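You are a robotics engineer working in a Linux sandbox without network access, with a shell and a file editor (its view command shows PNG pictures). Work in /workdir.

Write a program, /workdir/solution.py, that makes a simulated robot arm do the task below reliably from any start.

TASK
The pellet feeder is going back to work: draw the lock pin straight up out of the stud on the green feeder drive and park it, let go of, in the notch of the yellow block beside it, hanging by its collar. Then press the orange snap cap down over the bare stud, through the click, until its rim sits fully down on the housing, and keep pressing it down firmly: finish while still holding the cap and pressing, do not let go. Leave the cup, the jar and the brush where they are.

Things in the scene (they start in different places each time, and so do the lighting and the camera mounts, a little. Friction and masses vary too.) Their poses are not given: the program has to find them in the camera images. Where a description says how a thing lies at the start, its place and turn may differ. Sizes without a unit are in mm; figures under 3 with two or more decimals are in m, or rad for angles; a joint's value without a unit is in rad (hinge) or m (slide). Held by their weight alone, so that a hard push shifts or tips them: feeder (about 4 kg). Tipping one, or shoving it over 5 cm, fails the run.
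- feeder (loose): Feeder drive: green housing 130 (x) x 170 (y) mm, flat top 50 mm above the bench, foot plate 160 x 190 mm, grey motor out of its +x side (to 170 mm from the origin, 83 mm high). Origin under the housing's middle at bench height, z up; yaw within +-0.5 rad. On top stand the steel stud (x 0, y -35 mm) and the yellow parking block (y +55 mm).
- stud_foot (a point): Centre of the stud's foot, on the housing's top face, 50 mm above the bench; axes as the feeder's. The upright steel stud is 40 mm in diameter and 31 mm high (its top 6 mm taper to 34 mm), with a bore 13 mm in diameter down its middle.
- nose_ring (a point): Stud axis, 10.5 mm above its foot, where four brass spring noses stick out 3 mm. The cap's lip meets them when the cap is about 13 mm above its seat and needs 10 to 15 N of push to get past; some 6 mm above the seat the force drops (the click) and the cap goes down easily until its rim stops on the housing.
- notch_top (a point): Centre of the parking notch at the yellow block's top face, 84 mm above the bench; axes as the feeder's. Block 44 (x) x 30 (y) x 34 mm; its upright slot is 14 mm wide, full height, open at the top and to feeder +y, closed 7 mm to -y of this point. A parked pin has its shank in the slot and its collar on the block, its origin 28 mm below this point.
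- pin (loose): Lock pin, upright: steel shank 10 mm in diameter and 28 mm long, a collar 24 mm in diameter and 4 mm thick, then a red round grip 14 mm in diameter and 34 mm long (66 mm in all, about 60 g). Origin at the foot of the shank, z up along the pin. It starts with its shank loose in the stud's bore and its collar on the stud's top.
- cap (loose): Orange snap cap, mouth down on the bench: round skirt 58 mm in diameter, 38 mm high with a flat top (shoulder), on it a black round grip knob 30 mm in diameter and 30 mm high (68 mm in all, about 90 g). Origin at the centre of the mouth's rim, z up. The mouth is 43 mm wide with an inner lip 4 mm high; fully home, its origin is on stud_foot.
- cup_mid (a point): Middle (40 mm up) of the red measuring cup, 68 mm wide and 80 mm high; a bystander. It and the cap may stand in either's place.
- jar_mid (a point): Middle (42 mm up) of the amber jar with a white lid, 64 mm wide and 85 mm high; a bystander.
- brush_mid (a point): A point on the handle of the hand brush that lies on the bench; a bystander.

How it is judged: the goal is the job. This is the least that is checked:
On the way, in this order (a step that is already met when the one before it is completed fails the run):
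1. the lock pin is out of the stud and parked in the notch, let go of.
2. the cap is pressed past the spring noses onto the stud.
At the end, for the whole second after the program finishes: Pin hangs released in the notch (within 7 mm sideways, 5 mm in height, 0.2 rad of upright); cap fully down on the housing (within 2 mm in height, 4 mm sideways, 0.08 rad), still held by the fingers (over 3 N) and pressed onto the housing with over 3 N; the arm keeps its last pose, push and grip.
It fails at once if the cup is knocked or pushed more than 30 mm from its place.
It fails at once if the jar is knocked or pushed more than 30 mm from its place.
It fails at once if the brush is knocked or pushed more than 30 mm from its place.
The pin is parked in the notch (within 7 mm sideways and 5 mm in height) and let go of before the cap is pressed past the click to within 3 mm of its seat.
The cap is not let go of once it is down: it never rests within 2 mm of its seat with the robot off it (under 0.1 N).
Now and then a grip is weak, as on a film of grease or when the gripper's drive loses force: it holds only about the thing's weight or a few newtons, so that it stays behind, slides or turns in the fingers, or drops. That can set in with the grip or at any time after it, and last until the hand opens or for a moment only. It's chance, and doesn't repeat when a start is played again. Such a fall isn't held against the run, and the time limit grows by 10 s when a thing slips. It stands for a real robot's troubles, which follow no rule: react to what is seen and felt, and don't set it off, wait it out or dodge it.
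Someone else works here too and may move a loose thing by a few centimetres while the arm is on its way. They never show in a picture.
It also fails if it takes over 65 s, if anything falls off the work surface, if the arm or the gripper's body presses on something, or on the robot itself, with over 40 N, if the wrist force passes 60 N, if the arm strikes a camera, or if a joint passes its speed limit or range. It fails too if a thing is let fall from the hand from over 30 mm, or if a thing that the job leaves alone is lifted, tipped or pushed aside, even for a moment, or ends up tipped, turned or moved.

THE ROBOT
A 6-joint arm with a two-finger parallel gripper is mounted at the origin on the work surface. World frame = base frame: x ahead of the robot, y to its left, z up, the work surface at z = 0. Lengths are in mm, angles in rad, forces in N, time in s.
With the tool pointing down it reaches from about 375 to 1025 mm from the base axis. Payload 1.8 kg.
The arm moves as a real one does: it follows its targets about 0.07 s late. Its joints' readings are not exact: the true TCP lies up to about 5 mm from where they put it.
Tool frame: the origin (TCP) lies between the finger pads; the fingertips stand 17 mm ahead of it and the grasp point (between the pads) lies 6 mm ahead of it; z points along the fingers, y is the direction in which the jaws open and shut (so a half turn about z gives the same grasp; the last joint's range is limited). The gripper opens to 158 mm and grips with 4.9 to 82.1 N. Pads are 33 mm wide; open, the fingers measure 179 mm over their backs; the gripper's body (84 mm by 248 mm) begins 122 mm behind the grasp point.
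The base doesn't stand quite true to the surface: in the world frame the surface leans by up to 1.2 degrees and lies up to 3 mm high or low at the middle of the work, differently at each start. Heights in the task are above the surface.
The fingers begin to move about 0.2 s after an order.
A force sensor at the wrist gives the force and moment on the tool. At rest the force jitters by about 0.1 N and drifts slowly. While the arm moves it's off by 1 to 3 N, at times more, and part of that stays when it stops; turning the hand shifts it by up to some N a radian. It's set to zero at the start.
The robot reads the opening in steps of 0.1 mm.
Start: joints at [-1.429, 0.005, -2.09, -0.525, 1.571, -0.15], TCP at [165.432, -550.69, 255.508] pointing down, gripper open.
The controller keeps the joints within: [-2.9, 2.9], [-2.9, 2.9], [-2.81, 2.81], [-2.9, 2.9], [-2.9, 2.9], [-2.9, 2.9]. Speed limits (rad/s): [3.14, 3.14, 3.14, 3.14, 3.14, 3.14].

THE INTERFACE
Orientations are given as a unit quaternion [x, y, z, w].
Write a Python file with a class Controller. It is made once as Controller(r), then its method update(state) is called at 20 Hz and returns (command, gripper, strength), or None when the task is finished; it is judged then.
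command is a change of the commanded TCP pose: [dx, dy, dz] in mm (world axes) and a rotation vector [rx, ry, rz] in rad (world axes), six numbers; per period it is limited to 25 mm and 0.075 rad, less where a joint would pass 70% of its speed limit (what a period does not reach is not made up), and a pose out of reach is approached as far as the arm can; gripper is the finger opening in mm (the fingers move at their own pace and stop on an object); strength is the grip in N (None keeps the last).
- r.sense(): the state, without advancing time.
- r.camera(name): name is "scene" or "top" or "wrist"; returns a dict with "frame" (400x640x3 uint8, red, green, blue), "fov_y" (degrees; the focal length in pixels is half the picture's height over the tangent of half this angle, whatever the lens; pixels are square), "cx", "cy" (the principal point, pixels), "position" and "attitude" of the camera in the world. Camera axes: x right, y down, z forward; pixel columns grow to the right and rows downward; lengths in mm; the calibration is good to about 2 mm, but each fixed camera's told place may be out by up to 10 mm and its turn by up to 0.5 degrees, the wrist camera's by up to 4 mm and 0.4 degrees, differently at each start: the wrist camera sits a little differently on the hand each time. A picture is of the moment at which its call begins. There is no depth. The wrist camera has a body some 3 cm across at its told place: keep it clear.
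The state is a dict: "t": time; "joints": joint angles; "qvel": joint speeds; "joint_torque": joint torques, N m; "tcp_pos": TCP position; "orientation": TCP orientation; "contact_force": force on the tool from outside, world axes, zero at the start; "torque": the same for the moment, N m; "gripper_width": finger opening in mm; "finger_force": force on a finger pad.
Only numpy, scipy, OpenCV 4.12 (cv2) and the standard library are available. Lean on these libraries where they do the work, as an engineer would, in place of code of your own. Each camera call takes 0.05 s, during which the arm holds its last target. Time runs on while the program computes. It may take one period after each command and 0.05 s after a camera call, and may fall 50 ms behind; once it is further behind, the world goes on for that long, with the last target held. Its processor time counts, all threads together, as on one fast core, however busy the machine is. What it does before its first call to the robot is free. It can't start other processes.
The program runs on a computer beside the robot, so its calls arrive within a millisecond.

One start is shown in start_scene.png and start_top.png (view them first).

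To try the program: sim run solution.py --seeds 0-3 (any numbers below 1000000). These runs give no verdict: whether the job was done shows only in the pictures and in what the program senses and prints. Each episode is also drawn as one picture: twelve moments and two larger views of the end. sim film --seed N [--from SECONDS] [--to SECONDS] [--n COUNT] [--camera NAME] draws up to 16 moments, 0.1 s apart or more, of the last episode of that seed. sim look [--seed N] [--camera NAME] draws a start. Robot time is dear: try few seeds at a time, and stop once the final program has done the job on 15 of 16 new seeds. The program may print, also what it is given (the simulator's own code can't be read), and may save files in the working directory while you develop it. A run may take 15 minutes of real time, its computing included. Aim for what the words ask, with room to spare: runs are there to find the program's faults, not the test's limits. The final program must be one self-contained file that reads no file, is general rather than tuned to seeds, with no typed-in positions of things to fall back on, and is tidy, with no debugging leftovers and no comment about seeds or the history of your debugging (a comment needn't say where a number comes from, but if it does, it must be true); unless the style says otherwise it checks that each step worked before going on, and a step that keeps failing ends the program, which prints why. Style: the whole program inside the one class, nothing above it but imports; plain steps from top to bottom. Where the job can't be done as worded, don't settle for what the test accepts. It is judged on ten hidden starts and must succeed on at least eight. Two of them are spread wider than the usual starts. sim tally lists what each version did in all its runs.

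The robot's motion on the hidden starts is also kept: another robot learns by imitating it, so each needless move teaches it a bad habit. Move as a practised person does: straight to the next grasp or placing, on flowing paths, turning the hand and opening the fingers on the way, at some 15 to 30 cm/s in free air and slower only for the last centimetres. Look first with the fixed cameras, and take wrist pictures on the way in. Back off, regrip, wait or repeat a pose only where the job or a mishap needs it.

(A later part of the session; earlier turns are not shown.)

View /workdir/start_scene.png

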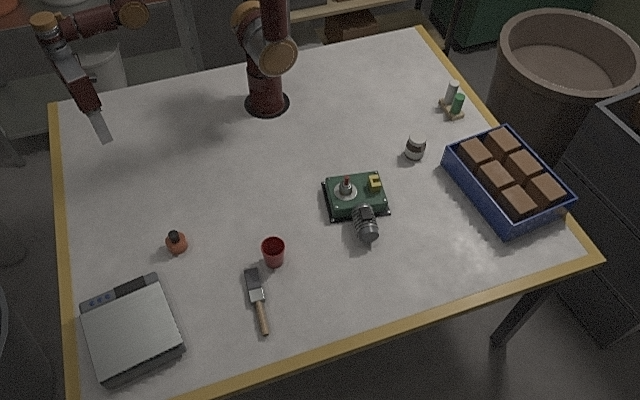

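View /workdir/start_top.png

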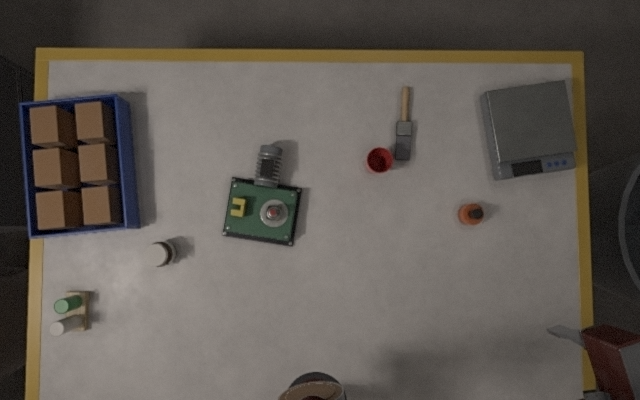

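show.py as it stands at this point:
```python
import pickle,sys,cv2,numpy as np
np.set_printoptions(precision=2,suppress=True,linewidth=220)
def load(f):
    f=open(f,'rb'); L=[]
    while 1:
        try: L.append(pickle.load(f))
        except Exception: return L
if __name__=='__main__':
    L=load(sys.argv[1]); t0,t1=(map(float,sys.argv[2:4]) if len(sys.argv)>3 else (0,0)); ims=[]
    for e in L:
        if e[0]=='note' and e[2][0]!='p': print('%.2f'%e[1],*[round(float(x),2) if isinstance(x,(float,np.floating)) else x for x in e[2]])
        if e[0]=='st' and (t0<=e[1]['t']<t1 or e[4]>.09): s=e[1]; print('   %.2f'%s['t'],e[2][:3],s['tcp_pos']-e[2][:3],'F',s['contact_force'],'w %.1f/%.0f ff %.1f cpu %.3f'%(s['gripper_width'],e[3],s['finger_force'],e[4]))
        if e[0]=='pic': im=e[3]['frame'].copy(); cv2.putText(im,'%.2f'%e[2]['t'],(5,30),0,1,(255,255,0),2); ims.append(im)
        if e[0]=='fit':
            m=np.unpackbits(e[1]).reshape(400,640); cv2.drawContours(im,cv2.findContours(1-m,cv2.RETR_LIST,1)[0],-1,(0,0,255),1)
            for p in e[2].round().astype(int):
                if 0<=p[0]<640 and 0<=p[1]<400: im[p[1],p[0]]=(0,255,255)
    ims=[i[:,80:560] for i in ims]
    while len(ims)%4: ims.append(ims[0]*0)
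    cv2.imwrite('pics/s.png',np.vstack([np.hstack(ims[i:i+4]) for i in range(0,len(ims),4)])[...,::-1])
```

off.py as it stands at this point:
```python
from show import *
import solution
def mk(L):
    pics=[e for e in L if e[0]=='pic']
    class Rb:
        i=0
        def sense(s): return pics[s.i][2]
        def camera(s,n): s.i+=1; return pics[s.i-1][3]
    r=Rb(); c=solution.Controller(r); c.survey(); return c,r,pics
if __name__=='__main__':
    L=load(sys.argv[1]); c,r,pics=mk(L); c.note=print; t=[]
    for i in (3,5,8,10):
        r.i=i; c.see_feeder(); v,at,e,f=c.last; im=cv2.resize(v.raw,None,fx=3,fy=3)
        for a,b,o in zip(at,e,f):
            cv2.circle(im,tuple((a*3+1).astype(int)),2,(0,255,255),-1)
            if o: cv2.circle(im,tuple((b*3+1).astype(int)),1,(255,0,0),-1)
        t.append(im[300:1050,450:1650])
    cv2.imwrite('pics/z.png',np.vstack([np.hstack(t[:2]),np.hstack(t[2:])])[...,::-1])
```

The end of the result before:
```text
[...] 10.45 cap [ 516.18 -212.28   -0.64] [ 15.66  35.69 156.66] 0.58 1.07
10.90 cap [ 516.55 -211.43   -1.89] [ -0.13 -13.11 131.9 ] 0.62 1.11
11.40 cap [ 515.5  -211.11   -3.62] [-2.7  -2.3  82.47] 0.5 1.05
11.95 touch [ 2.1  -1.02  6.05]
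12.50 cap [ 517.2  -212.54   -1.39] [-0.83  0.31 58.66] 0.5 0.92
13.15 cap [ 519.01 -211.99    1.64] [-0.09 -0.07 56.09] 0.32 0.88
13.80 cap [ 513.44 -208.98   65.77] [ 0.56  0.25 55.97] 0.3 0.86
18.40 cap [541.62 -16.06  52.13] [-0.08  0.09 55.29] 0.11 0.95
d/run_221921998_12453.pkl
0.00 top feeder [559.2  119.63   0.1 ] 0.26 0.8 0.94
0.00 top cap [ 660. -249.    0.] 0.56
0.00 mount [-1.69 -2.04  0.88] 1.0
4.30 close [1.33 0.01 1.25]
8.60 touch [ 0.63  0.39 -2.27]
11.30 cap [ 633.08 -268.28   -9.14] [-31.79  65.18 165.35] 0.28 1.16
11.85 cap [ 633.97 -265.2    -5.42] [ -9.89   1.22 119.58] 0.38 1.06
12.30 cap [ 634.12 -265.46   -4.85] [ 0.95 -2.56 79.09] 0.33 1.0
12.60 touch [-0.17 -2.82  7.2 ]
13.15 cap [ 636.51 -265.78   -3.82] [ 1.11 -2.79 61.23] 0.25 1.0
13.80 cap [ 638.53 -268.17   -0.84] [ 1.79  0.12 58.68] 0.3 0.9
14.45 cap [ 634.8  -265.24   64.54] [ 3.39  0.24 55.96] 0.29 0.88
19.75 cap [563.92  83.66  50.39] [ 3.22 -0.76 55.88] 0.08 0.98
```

```bash
cd /workdir; python3 show.py d/run_221900310_7469.pkl 4.4 8.2 | head -100
```

View /workdir/pics/s.png

View /workdir/pics/film_19_3.png

```text
0.00 top feeder [410.41 115.28   0.28] 0.09 0.78 0.86
0.00 top cap [ 522. -186.    0.] 0.73
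0.00 mount [-1.47 -0.33  1.5 ] 1.0
2.20 feeder [415.01  87.59  78.96] [407.64 178.31  81.15] 4.64 [-0.41  0.48] 0.83 0.88
3.10 feeder [413.39  88.9   77.11] [406.05 179.62  79.57] 4.59 [-1.29  0.24] 0.74 0.77
3.70 feeder [413.1   88.63  76.63] [405.9  179.35  79.5 ] 4.49 [-1.49 -0.04] 0.69 0.77
4.10 feeder [413.03  88.11  76.48] [406.   178.82  79.89] 4.37 [-1.6  -0.38] 0.67 0.75
4.10 close [0.02 0.35 0.29]
   4.40 [413.04  88.14 101.49] [0.3  0.36 0.47] F [-0.63 -0.01 -0.26] w 43.5/0 ff 0.0 cpu 0.000
   4.45 [413.03  88.11 101.48] [0.28 0.41 0.47] F [-0.77  0.04 -0.21] w 31.5/0 ff 0.0 cpu 0.000
   4.50 [413.03  88.11 101.48] [0.3  0.42 0.44] F [-0.73  0.13 -0.04] w 17.5/0 ff 0.0 cpu 0.000
   4.55 [413.03  88.11 101.48] [0.3  0.32 0.36] F [-1.01 -0.14  0.81] w 13.1/0 ff 40.0 cpu 0.000
   4.60 [413.03  88.11 101.48] [0.33 0.33 0.36] F [-1.13 -0.21  1.55] w 13.1/0 ff 40.0 cpu 0.000
   4.65 [413.03  88.11 101.48] [0.36 0.34 0.36] F [-1.17 -0.07  1.75] w 13.1/0 ff 40.0 cpu 0.000
   4.70 [413.03  88.11 101.48] [0.36 0.34 0.36] F [-1.34 -0.02  2.11] w 13.1/0 ff 40.0 cpu 0.000
   4.75 [413.03  88.11 101.48] [0.37 0.34 0.36] F [-1.32 -0.17  2.15] w 13.1/0 ff 40.0 cpu 0.000
4.80 feeder [413.13  88.71  77.47] [406.01 179.45  79.87] 4.45 [-1.48  0.26] 0.66 0.73
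4.80 lift
   4.80 [413.03  88.11 101.73] [0.36 0.34 0.1 ] F [-1.48 -0.18  2.21] w 13.1/0 ff 40.0 cpu 0.018
   4.90 [413.03  88.12 102.48] [ 0.37  0.33 -0.64] F [-1.57 -0.18  2.48] w 13.1/0 ff 40.0 cpu 0.000
   4.95 [413.04  88.14 103.98] [ 0.36  0.3  -2.15] F [-1.59 -0.16  2.54] w 13.1/0 ff 40.0 cpu 0.000
   5.00 [413.04  88.17 106.48] [ 0.36  0.28 -4.64] F [-0.86 -0.22  1.29] w 13.1/0 ff 40.0 cpu 0.000
   5.05 [413.05  88.22 109.73] [-0.56  0.35 -7.85] F [ 0.46 -0.21 -1.57] w 13.1/0 ff 40.0 cpu 0.000
   5.10 [413.06  88.27 113.47] [ -1.71  -0.01 -10.22] F [ 4.28 -1.23 -3.74] w 13.1/0 ff 40.0 cpu 0.000
   5.15 [413.07  88.32 117.47] [ -1.78  -0.01 -10.96] F [ 4.37 -0.32 -2.24] w 13.1/0 ff 40.0 cpu 0.000
   5.20 [413.07  88.38 121.47] [ -1.83  -0.05 -11.08] F [ 2.34 -0.81 -1.74] w 13.1/0 ff 40.0 cpu 0.000
   5.25 [413.08  88.43 125.47] [ -1.97  -0.07 -11.06] F [ 2.76 -1.52 -1.43] w 13.1/0 ff 40.0 cpu 0.000
   5.30 [413.09  88.48 129.47] [ -2.07  -0.12 -11.  ] F [ 2.28 -0.5  -2.07] w 13.1/0 ff 40.0 cpu 0.000
   5.35 [413.1   88.54 133.47] [ -2.21  -0.15 -11.05] F [ 2.22 -0.26 -1.1 ] w 13.1/0 ff 40.0 cpu 0.000
   5.40 [413.11  88.59 137.28] [ -2.37  -0.17 -10.97] F [ 1.39  0.   -0.83] w 13.1/0 ff 40.0 cpu 0.000
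   5.45 [413.12  88.63 140.66] [ -2.98   0.14 -10.79] F [-0.09  0.34 -0.31] w 13.1/0 ff 40.0 cpu 0.000
   5.50 [413.12  88.67 143.35] [ -3.67   0.03 -10.17] F [-1.08 -0.05 -1.58] w 13.1/0 ff 40.0 cpu 0.000
   5.55 [413.13  88.69 145.09] [-3.58 -0.04 -8.4 ] F [-0.07 -0.33 -1.69] w 13.1/0 ff 40.0 cpu 0.000
   5.60 [413.13  88.71 146.03] [-3.05  0.07 -5.99] F [-0.75  0.47 -0.7 ] w 13.1/0 ff 40.0 cpu 0.000
5.65 feeder [413.18  88.82  77.54] [406.1  179.57  79.8 ] 4.43 [-1.48  0.35] 0.68 0.86
   5.65 [413.09  89.18 146.4 ] [-2.12 -0.51 -3.57] F [-0.31  0.09  0.2 ] w 13.1/0 ff 40.0 cpu 0.019
   5.75 [412.98  90.58 146.43] [-0.8  -1.85 -1.17] F [-0.17  0.39 -0.15] w 13.1/0 ff 40.0 cpu 0.001
   5.80 [412.77  93.39 146.38] [-0.86 -4.81 -1.33] F [-0.6  -0.44 -1.46] w 13.1/0 ff 40.0 cpu 0.000
   5.85 [412.41  98.06 146.3 ] [-0.64 -8.72 -1.19] F [-0.81 -1.1  -1.39] w 13.1/0 ff 40.0 cpu 0.000
   5.90 [411.94 104.13 146.18] [  0.02 -12.33  -0.49] F [-1.52 -0.57 -1.24] w 13.1/0 ff 40.0 cpu 0.000
   5.95 [411.39 111.14 146.05] [  0.71 -15.2    0.5 ] F [-0.19 -1.15 -0.82] w 13.1/0 ff 40.0 cpu 0.000
   6.00 [410.82 118.62 145.92] [  1.19 -16.52   1.36] F [-1.67 -0.69 -0.93] w 13.1/0 ff 40.0 cpu 0.000
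   6.05 [410.24 126.09 145.78] [  1.14 -16.98   1.44] F [-0.88 -1.01  0.12] w 13.1/0 ff 40.0 cpu 0.000
   6.10 [409.66 133.57 145.64] [  0.55 -17.01   1.05] F [-0.3  -0.89 -0.85] w 13.1/0 ff 40.0 cpu 0.000
   6.15 [409.08 141.05 145.5 ] [ -0.   -16.76   0.7 ] F [-1.21 -0.48 -1.5 ] w 13.1/0 ff 40.0 cpu 0.000
   6.20 [408.5  148.52 145.37] [ -0.43 -16.85   0.41] F [-1.17 -1.12 -0.78] w 13.1/0 ff 40.0 cpu 0.000
   6.25 [407.92 156.   145.23] [ -0.8  -16.77   0.16] F [-1.43  1.09 -0.77] w 13.1/0 ff 40.0 cpu 0.000
   6.30 [407.38 163.08 145.1 ] [ -0.87 -16.39   0.11] F [-1.34  0.47 -0.91] w 13.1/0 ff 40.0 cpu 0.000
   6.35 [406.9  169.3  144.99] [ -0.83 -15.12   0.19] F [-0.65  1.5  -1.55] w 13.1/0 ff 40.0 cpu 0.000
   6.40 [406.52 174.18 144.9 ] [ -0.96 -12.76   0.2 ] F [ 0.24  1.72 -2.11] w 13.1/0 ff 40.0 cpu 0.000
   6.45 [406.28 177.27 144.84] [-1.23 -9.41  0.1 ] F [-0.38  0.31 -1.2 ] w 13.1/0 ff 40.0 cpu 0.000
   6.50 [406.15 178.89 144.81] [-1.27 -5.66  0.09] F [-1.2   0.98 -0.75] w 13.1/0 ff 40.0 cpu 0.000
   6.55 [406.11 179.49 144.8 ] [-1.07 -2.61  0.15] F [-0.92  1.38 -1.13] w 13.1/0 ff 40.0 cpu 0.000
   6.60 [406.1  179.57 144.8 ] [-0.87 -0.75  0.13] F [-0.46  0.81 -0.14] w 13.1/0 ff 40.0 cpu 0.001
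6.65 feeder [413.22  89.21  79.57] [406.68 179.91  84.17] 4.09 [-0.63 -1.06] 0.72 0.82
6.65 lower
   6.65 [406.14 179.59 144.82] [-0.84  0.03  0.  ] F [-0.48  0.92 -1.1 ] w 13.1/0 ff 40.0 cpu 0.024
   6.75 [406.21 179.63 144.71] [-0.73 -0.07 -0.03] F [-0.37  0.11 -0.94] w 13.1/0 ff 40.0 cpu 0.000
   6.80 [406.32 179.69 144.31] [-0.71  0.02  0.44] F [-0.62  0.12 -0.94] w 13.1/0 ff 40.0 cpu 0.000
   6.85 [406.47 179.78 143.47] [-0.65 -0.09  1.26] F [-0.82  0.01 -0.99] w 13.1/0 ff 40.0 cpu 0.000
   6.90 [406.57 179.85 141.97] [-0.49 -0.06  2.51] F [-0.68  0.05 -1.14] w 13.1/0 ff 40.0 cpu 0.001
   6.95 [406.65 179.89 139.99] [-0.01  0.05  4.05] F [-1.03  0.33 -1.03] w 13.1/0 ff 40.0 cpu 0.000
   7.00 [406.68 179.91 137.67] [0.97 0.22 5.67] F [-0.36 -0.07 -0.87] w 13.1/0 ff 40.0 cpu 0.000
   7.05 [406.68 179.91 135.17] [2.27 0.53 7.14] F [-0.38  0.1  -0.66] w 13.1/0 ff 40.0 cpu 0.000
   7.10 [406.68 179.91 132.67] [3.61 0.79 8.27] F [ 0.6   0.61 -0.27] w 13.1/0 ff 40.0 cpu 0.000
   7.15 [406.68 179.91 130.17] [3.78 0.79 8.31] F [ 0.86  0.25 -1.05] w 13.1/0 ff 40.0 cpu 0.000
   7.20 [406.68 179.91 127.67] [2.67 0.63 7.3 ] F [-0.66 -0.03 -1.23] w 13.1/0 ff 40.0 cpu 0.000
   7.25 [406.68 179.91 125.17] [2.46 0.52 7.12] F [-5.07 -0.9  12.15] w 13.1/0 ff 40.0 cpu 0.000
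   7.30 [406.68 179.91 122.67] [5.09 1.11 9.63] F [-7.04 -1.69 22.11] w 13.1/0 ff 40.0 cpu 0.000
   7.35 [406.68 179.91 120.26] [ 8.2   1.74 12.32] F [-10.09  -2.29  33.27] w 13.1/0 ff 40.0 cpu 0.000
   7.40 [406.68 179.91 118.07] [11.01  2.31 14.49] F [-8.58 -1.9  35.62] w 13.1/0 ff 40.0 cpu 0.000
   7.45 [406.68 179.91 116.23] [13.47  2.64 15.92] F [-6.31 -1.81 38.48] w 13.1/0 ff 40.0 cpu 0.000
7.50 touch [15.51  2.87 22.41]
   7.50 [406.68 179.91 116.23] [15.51  2.87 15.34] F [-6.08 -2.87 43.21] w 13.1/0 ff 41.2 cpu 0.000
   7.55 [406.68 179.91 116.23] [16.89  3.06 14.79] F [-12.55  -3.91  55.04] w 13.1/0 ff 51.2 cpu 0.000
   7.60 [406.68 179.91 116.23] [17.19  3.14 14.6 ] F [-13.96  -4.6   56.3 ] w 13.1/0 ff 53.0 cpu 0.000
   7.65 [406.68 179.91 116.23] [17.1   3.16 14.61] F [-13.51  -4.49  54.84] w 13.1/0 ff 52.6 cpu 0.000
7.70 feeder [412.9   89.89  78.88] [406.21 180.63  82.43] 4.18 [-0.93 -0.41] 0.64 0.89
   7.70 [406.68 179.91 116.23] [17.16  3.16 14.61] F [-13.64  -4.53  55.21] w 13.1/52 ff 52.8 cpu 0.023
   7.80 [406.68 179.91 116.23] [17.14  3.16 14.6 ] F [-13.59  -4.64  55.05] w 13.1/52 ff 52.7 cpu 0.000
   7.85 [406.68 179.91 116.23] [17.13  3.17 14.6 ] F [-13.44  -4.47  54.9 ] w 13.1/52 ff 52.6 cpu 0.000
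   7.90 [406.68 179.91 116.23] [17.14  3.17 14.61] F [-13.6   -4.4   55.12] w 13.1/52 ff 52.7 cpu 0.000
   7.95 [406.68 179.91 116.23] [17.13  3.16 14.6 ] F [-13.6   -4.41  54.96] w 13.1/52 ff 52.7 cpu 0.000
   8.00 [406.68 179.91 116.23] [16.79  2.93 13.65] F [ 2.87  0.05 26.74] w 19.6/52 ff 11.2 cpu 0.000
   8.05 [406.68 179.91 116.23] [12.33  1.6   9.54] F [ 3.56 -3.33  3.94] w 31.6/52 ff 0.0 cpu 0.000
   8.10 [406.68 179.92 116.79] [3.61 1.73 1.99] F [-4.05  1.92 -4.76] w 44.0/52 ff 0.0 cpu 0.000
   8.15 [406.66 179.95 118.48] [ 1.54 -0.43 -1.7 ] F [-2.04 -2.69 -2.63] w 49.2/52 ff 0.0 cpu 0.000
8.40 feeder [413.11  89.02  78.86] [406.52 179.72  83.27] 4.11 [-0.8  -0.95] 0.68 0.78
9.95 cap [ 511.51 -158.33   -7.14] [  6.06  25.86 160.32] 0.67 0.96
10.45 cap [ 511.07 -157.77  -11.94] [ -6.02 -17.43 134.03] 0.59 1.0
11.00 cap [ 510.99 -157.91   -9.48] [-1.48 -3.07 77.11] 0.49 0.86
11.25 touch [ 1.84 -1.03  7.27]
11.80 cap [ 515.13 -158.39   -4.27] [-1.2  -1.9  57.37] 0.31 0.81
12.45 cap [ 516.82 -158.02   -0.34] [-0.57 -0.97 53.7 ] 0.3 0.65
13.15 cap [ 510.07 -156.27   68.28] [-0.47  0.31 55.94] 0.31 0.72
14.45 feeder [413.42  89.05  76.69] [406.06 179.77  78.99] 4.61 [-1.05  0.36] 0.58 0.63
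15.00 feeder [413.26  88.89  77.76] [406.14 179.64  79.84] 4.45 [-1.34  0.48] 0.53 0.82
15.00 press
18.05 feeder [413.81  88.81  77.11] [406.1  179.49  79.79] 4.82 [-1.27  0.09] 0.52 0.91
18.05 cap [417.    89.55  48.77] [ 0.28 -0.57 54.32] 0.11 0.72
```

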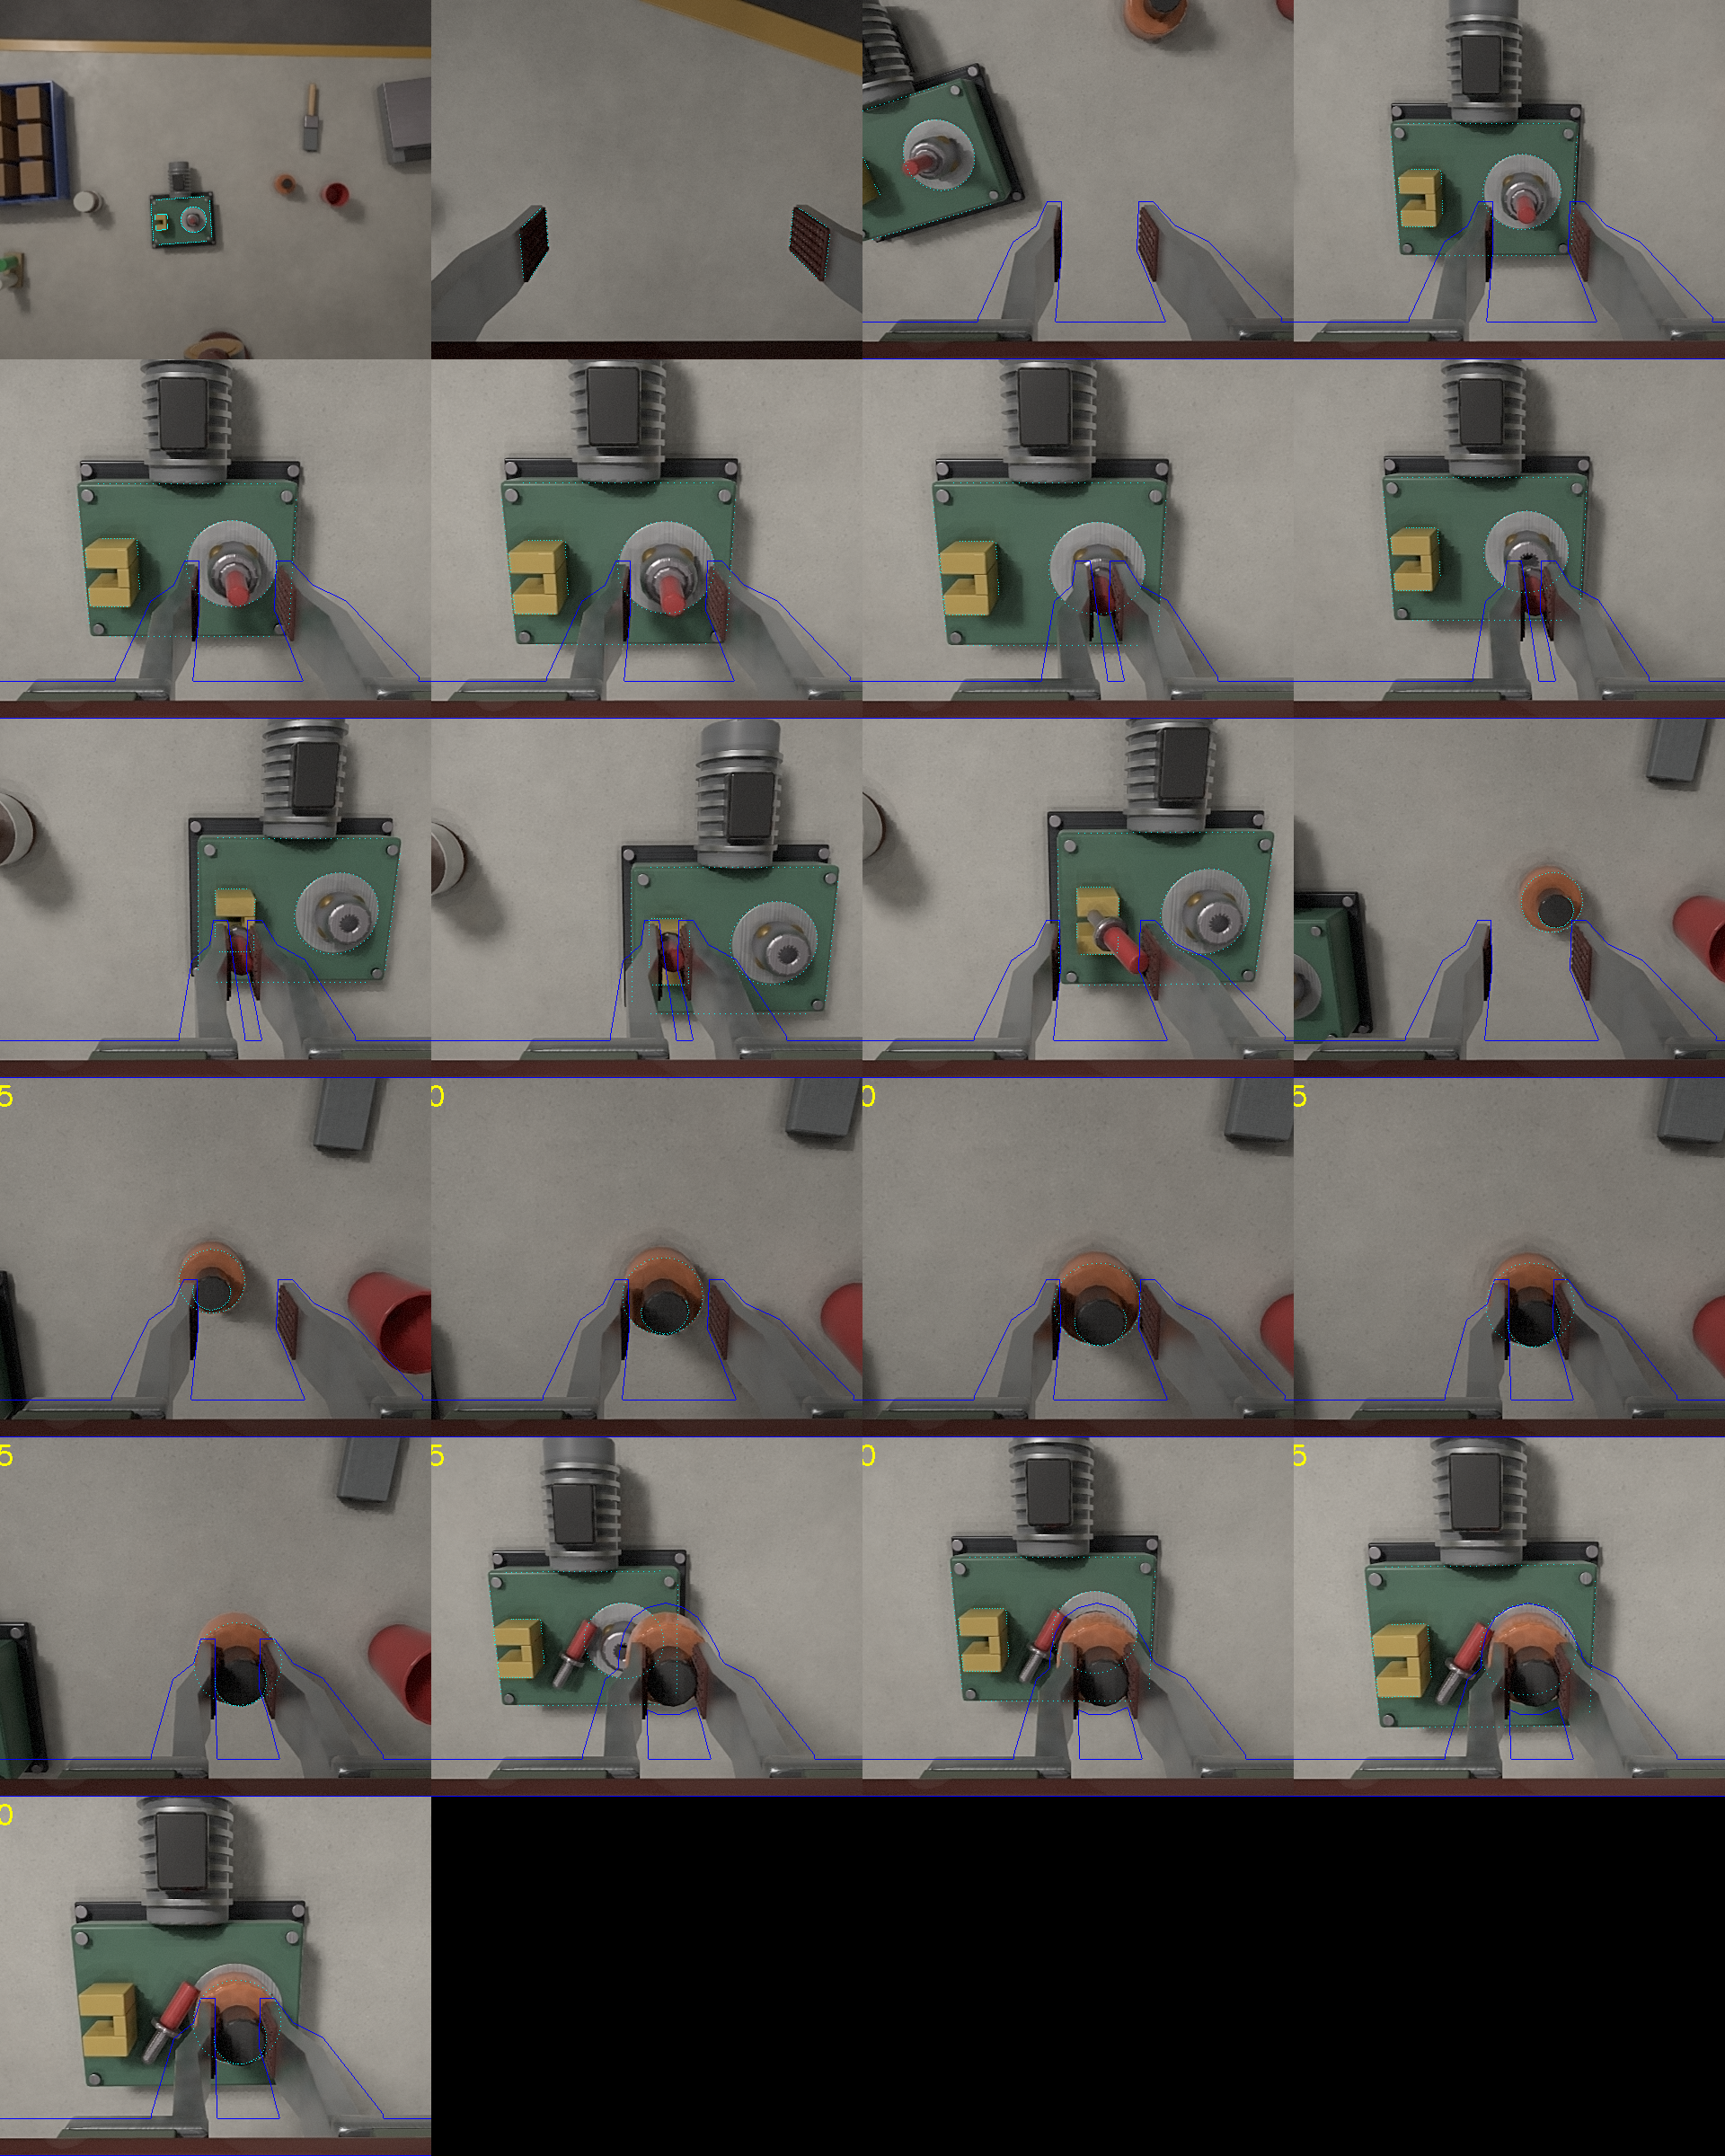

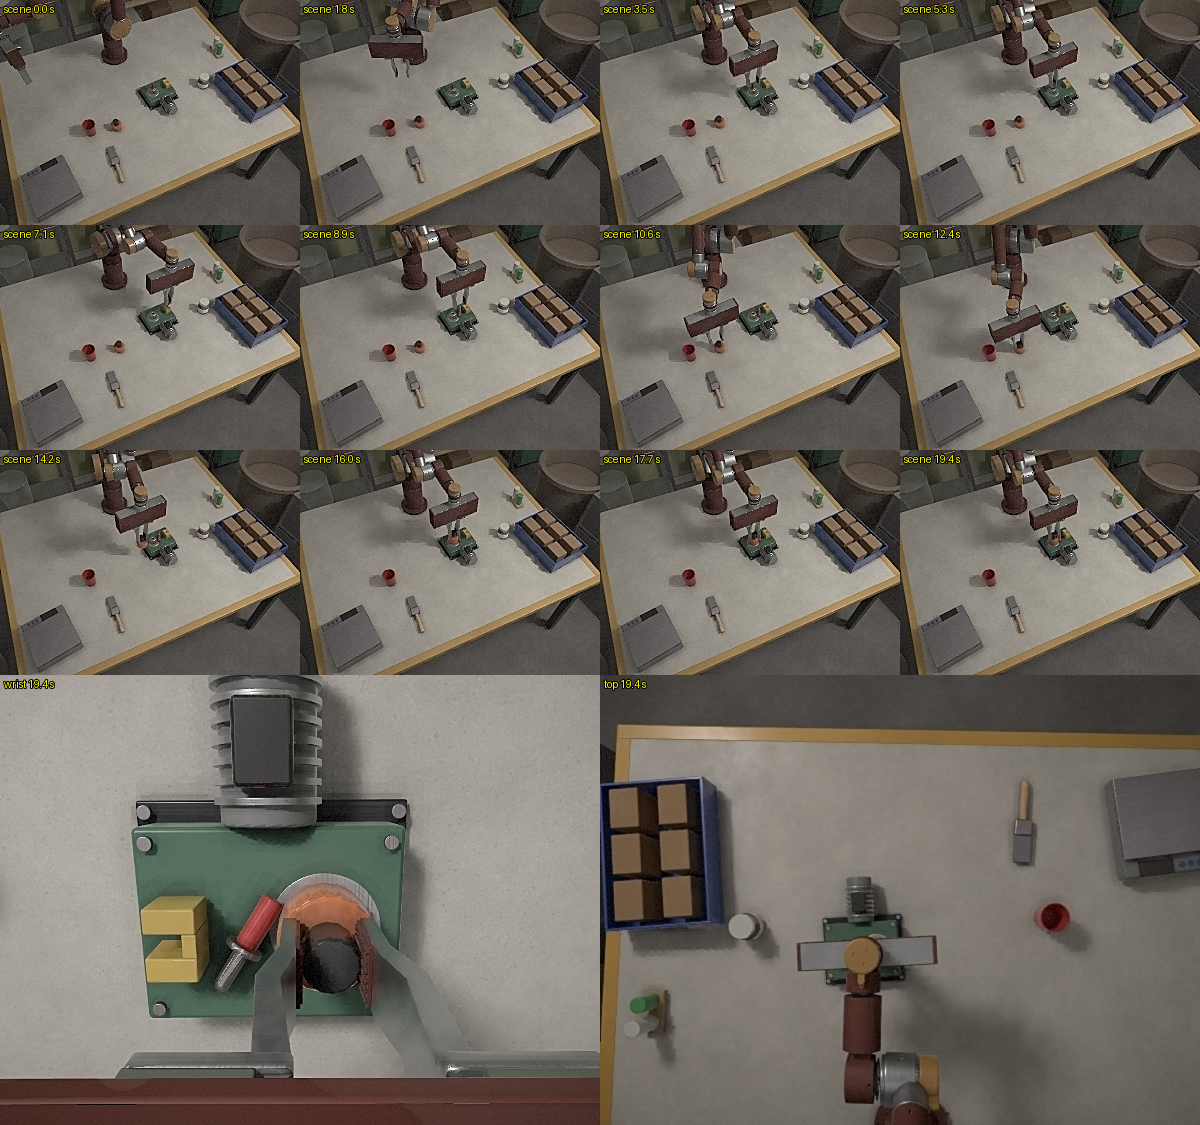

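```bash
cd /workdir; cat > an.py <<'E'
from off import *
import glob
t=[]
for f in sorted(glob.glob('d/run_*'))[:9]:
    L=load(f); N={e[2][0]:e[1] for e in L if e[0]=='note'}
    for key,n in(('lower',22),('press',20)):
        S=[e for e in L if e[0]=='st' and e[1]['t']>=N[key]][:n]
        print(key,np.array([np.hypot(*(e[1]['tcp_pos']-e[2][:3])[:2]) for e in S]).round(1))
    c,r,pics=mk(L); out=[]
    for i in (6,7,8,9):
        r.i=i; v=c.wrist_view(); p=c.project(v,c.carry(v.hand,[[8,0,21],[-7,0,-13]]))
        red=(v.rgb[0]-v.rgb[1])/(v.rgb[0]+v.rgb[1]+20); u=int(p[:,0].mean()); pr=red[225:310,u-5:u+6].mean(1)
        w=np.clip((pr-.06)/.08,0,1); out.append((round(float(w@np.arange(225,310)/w.sum()-p[:,1].mean()),1),round(float(w.sum()),1)))
        if i<9: t.append(cv2.resize(v.raw[200:320,305:385],None,fx=2.6,fy=2.6,interpolation=cv2.INTER_CUBIC))
    print('  pin',out)
    c.note=lambda *a:None
    r.i=11; c.opening=50; c.see_cap(); o=[]
    for i in (12,13,14,15,16):
        r.i=i; v=c.wrist_view(); 
        g=c.cap if i<15 else c.frame(c.carry(v.hand,(0,0,55)))
        p,sh=c.fit_cap(v,g); o.append(c.carry(np.linalg.inv(v.hand),p[:3,3])[2] if i>13 else pics[14][2]['tcp_pos'][2]-p[2,3])
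    print('  cap',np.array(o))
cv2.imwrite('pics/z.png',np.clip(np.vstack([np.hstack(t[i:i+9]) for i in (0,9,18)])[...,::-1]*1.5,0,255))
E
python3 an.py
```

View /workdir/pics/z.png

```text
lower [0.6 0.2 0.5 0.5 0.8 1.3 1.7 1.3 0.8 0.4 0.2 0.4 0.3 0.3 0.4 0.3 0.3 0.3 0.4 0.4 0.4 0.4]
press [0.9 0.9 1.6 2.  2.  2.  1.6 1.1 0.8 0.6 0.4 0.4 0.4 0.3 0.2 0.2 0.2 0.2 0.4 0.4]
  pin [(-0.4, 37.5), (-0.4, 35.6), (-1.4, 35.3), (-0.5, 38.2)]
  cap [60.17 60.74 60.41 57.79 57.34]
lower [0.6 0.3 0.1 0.2 0.5 0.6 0.8 1.6 2.1 1.5 0.7 0.2 0.2 0.3 0.3 0.2 0.1 0.  0.1 0.2 0.2 0.1]
press [0.9 0.8 0.5 1.2 0.9 1.3 1.1 1.  1.2 1.  1.1 1.2 1.  1.1 1.1 1.  0.9 0.8 0.7 0.6]
  pin [(-0.6, 42.5), (-0.6, 42.5), (-0.8, 41.8), (-0.4, 42.8)]
  cap [60.07 62.26 59.55 55.8  55.77]
lower [ 0.8  0.7  0.7  0.7  0.5  0.1  1.   2.3  3.7  3.9  2.7  2.5  5.2  8.4 11.2 13.7 15.8 17.2 17.5 17.4 17.5 17.4]
press [1.5 0.9 0.6 0.7 0.6 0.9 0.8 0.7 0.7 0.7 1.  0.9 0.9 0.7 0.5 0.4 0.2 0.1 0.1 0.2]
  pin [(1.3, 42.5), (1.2, 42.6), (1.2, 42.6), (3.5, 33.7)]
  cap [64.92 62.22 57.29 53.64 55.75]
lower [0.6 0.2 0.5 1.1 2.  2.6 2.7 2.1 1.2 0.4 0.2 0.1 0.1 0.1 0.1 0.  0.  0.  0.1 0.2 0.3 0.3]
press [2.8 1.3 1.2 1.8 2.1 1.9 1.4 0.8 0.4 0.2 0.1 0.1 0.1 0.1 0.1 0.1 0.1 0.1 0.1 0. ]
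  pin [(1.3, 33.8), (0.5, 34.8), (0.6, 32.9), (0.0, 35.9)]
  cap [59.61 60.37 60.   60.15 57.7 ]
lower [0.8 0.4 0.4 0.3 0.5 0.4 0.4 1.4 2.1 1.8 0.9 0.6 0.5 0.4 0.5 0.6 0.4 0.  0.3 0.4 0.4 0.3]
press [0.8 0.6 0.8 1.8 2.7 2.8 2.3 1.6 0.8 0.3 0.3 0.3 0.3 0.2 0.2 0.1 0.1 0.1 0.1 0.1]
  pin [(0.2, 41.8), (-0.4, 42.0), (0.1, 41.1), (0.0, 42.3)]
  cap [61.32 61.74 60.96 56.42 56.24]
lower [0.6 0.2 0.3 0.4 0.7 0.7 0.8 1.8 2.2 1.7 1.1 0.7 0.2 0.2 0.3 0.2 0.2 0.1 0.2 0.3 0.3 0.1]
press [0.4 1.4 0.5 1.3 1.1 0.9 1.2 1.3 0.8 0.9 1.2 1.1 0.9 0.9 0.8 0.8 0.9 0.9 0.8 0.9]
  pin [(-1.4, 39.8), (-1.6, 40.6), (-1.7, 40.6), (-1.0, 40.9)]
  cap [60.49 60.14 59.34 59.67 57.17]
lower [0.8 0.4 0.6 0.6 0.4 0.5 0.6 1.2 1.5 1.2 0.6 0.4 0.2 0.2 0.4 0.3 0.2 0.3 0.5 0.5 0.3 0.3]
press [2.  1.4 1.8 2.2 1.5 1.1 1.  0.9 0.5 0.3 0.5 0.6 0.2 0.3 0.6 0.5 0.3 0.4 0.5 0.4]
  pin [(0.8, 43.4), (0.4, 43.0), (0.6, 43.1), (1.1, 44.0)]
  cap [59.86 61.03 57.69 56.51 56.18]
lower [0.8 0.5 0.5 0.3 0.2 0.3 0.1 1.5 2.3 1.8 0.8 0.3 0.2 0.3 0.4 0.3 0.1 0.2 0.3 0.2 0.1 0.2]
press [1.2 1.3 0.9 1.5 1.2 1.3 1.3 0.8 0.9 1.1 0.8 0.9 1.  0.9 0.9 1.  0.9 0.9 0.9 0.9]
  pin [(-0.4, 41.1), (-0.6, 41.5), (-0.7, 41.6), (-0.5, 41.2)]
  cap [58.98 60.72 58.71 56.18 55.94]
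lower [0.8 0.3 0.4 0.3 1.1 2.  1.8 1.  0.3 0.2 0.3 0.2 0.2 0.3 0.2 0.2 0.2 0.2 0.3 0.3 0.2 0.2]
press [0.7 0.8 0.5 1.5 1.4 1.2 1.3 1.2 0.8 1.  1.1 0.9 1.  1.1 0.9 0.9 1.1 1.  0.9 1. ]
  pin [(-1.1, 10.9), (-0.1, 3.6), (-1.3, 3.1), (-5.4, 15.4)]
  cap [63.3  62.16 60.96 58.75 55.92]
[ WARN:0@1.470] global loadsave.cpp:1063 imwrite_ Unsupported depth image for selected encoder is fallbacked to CV_8U.
```

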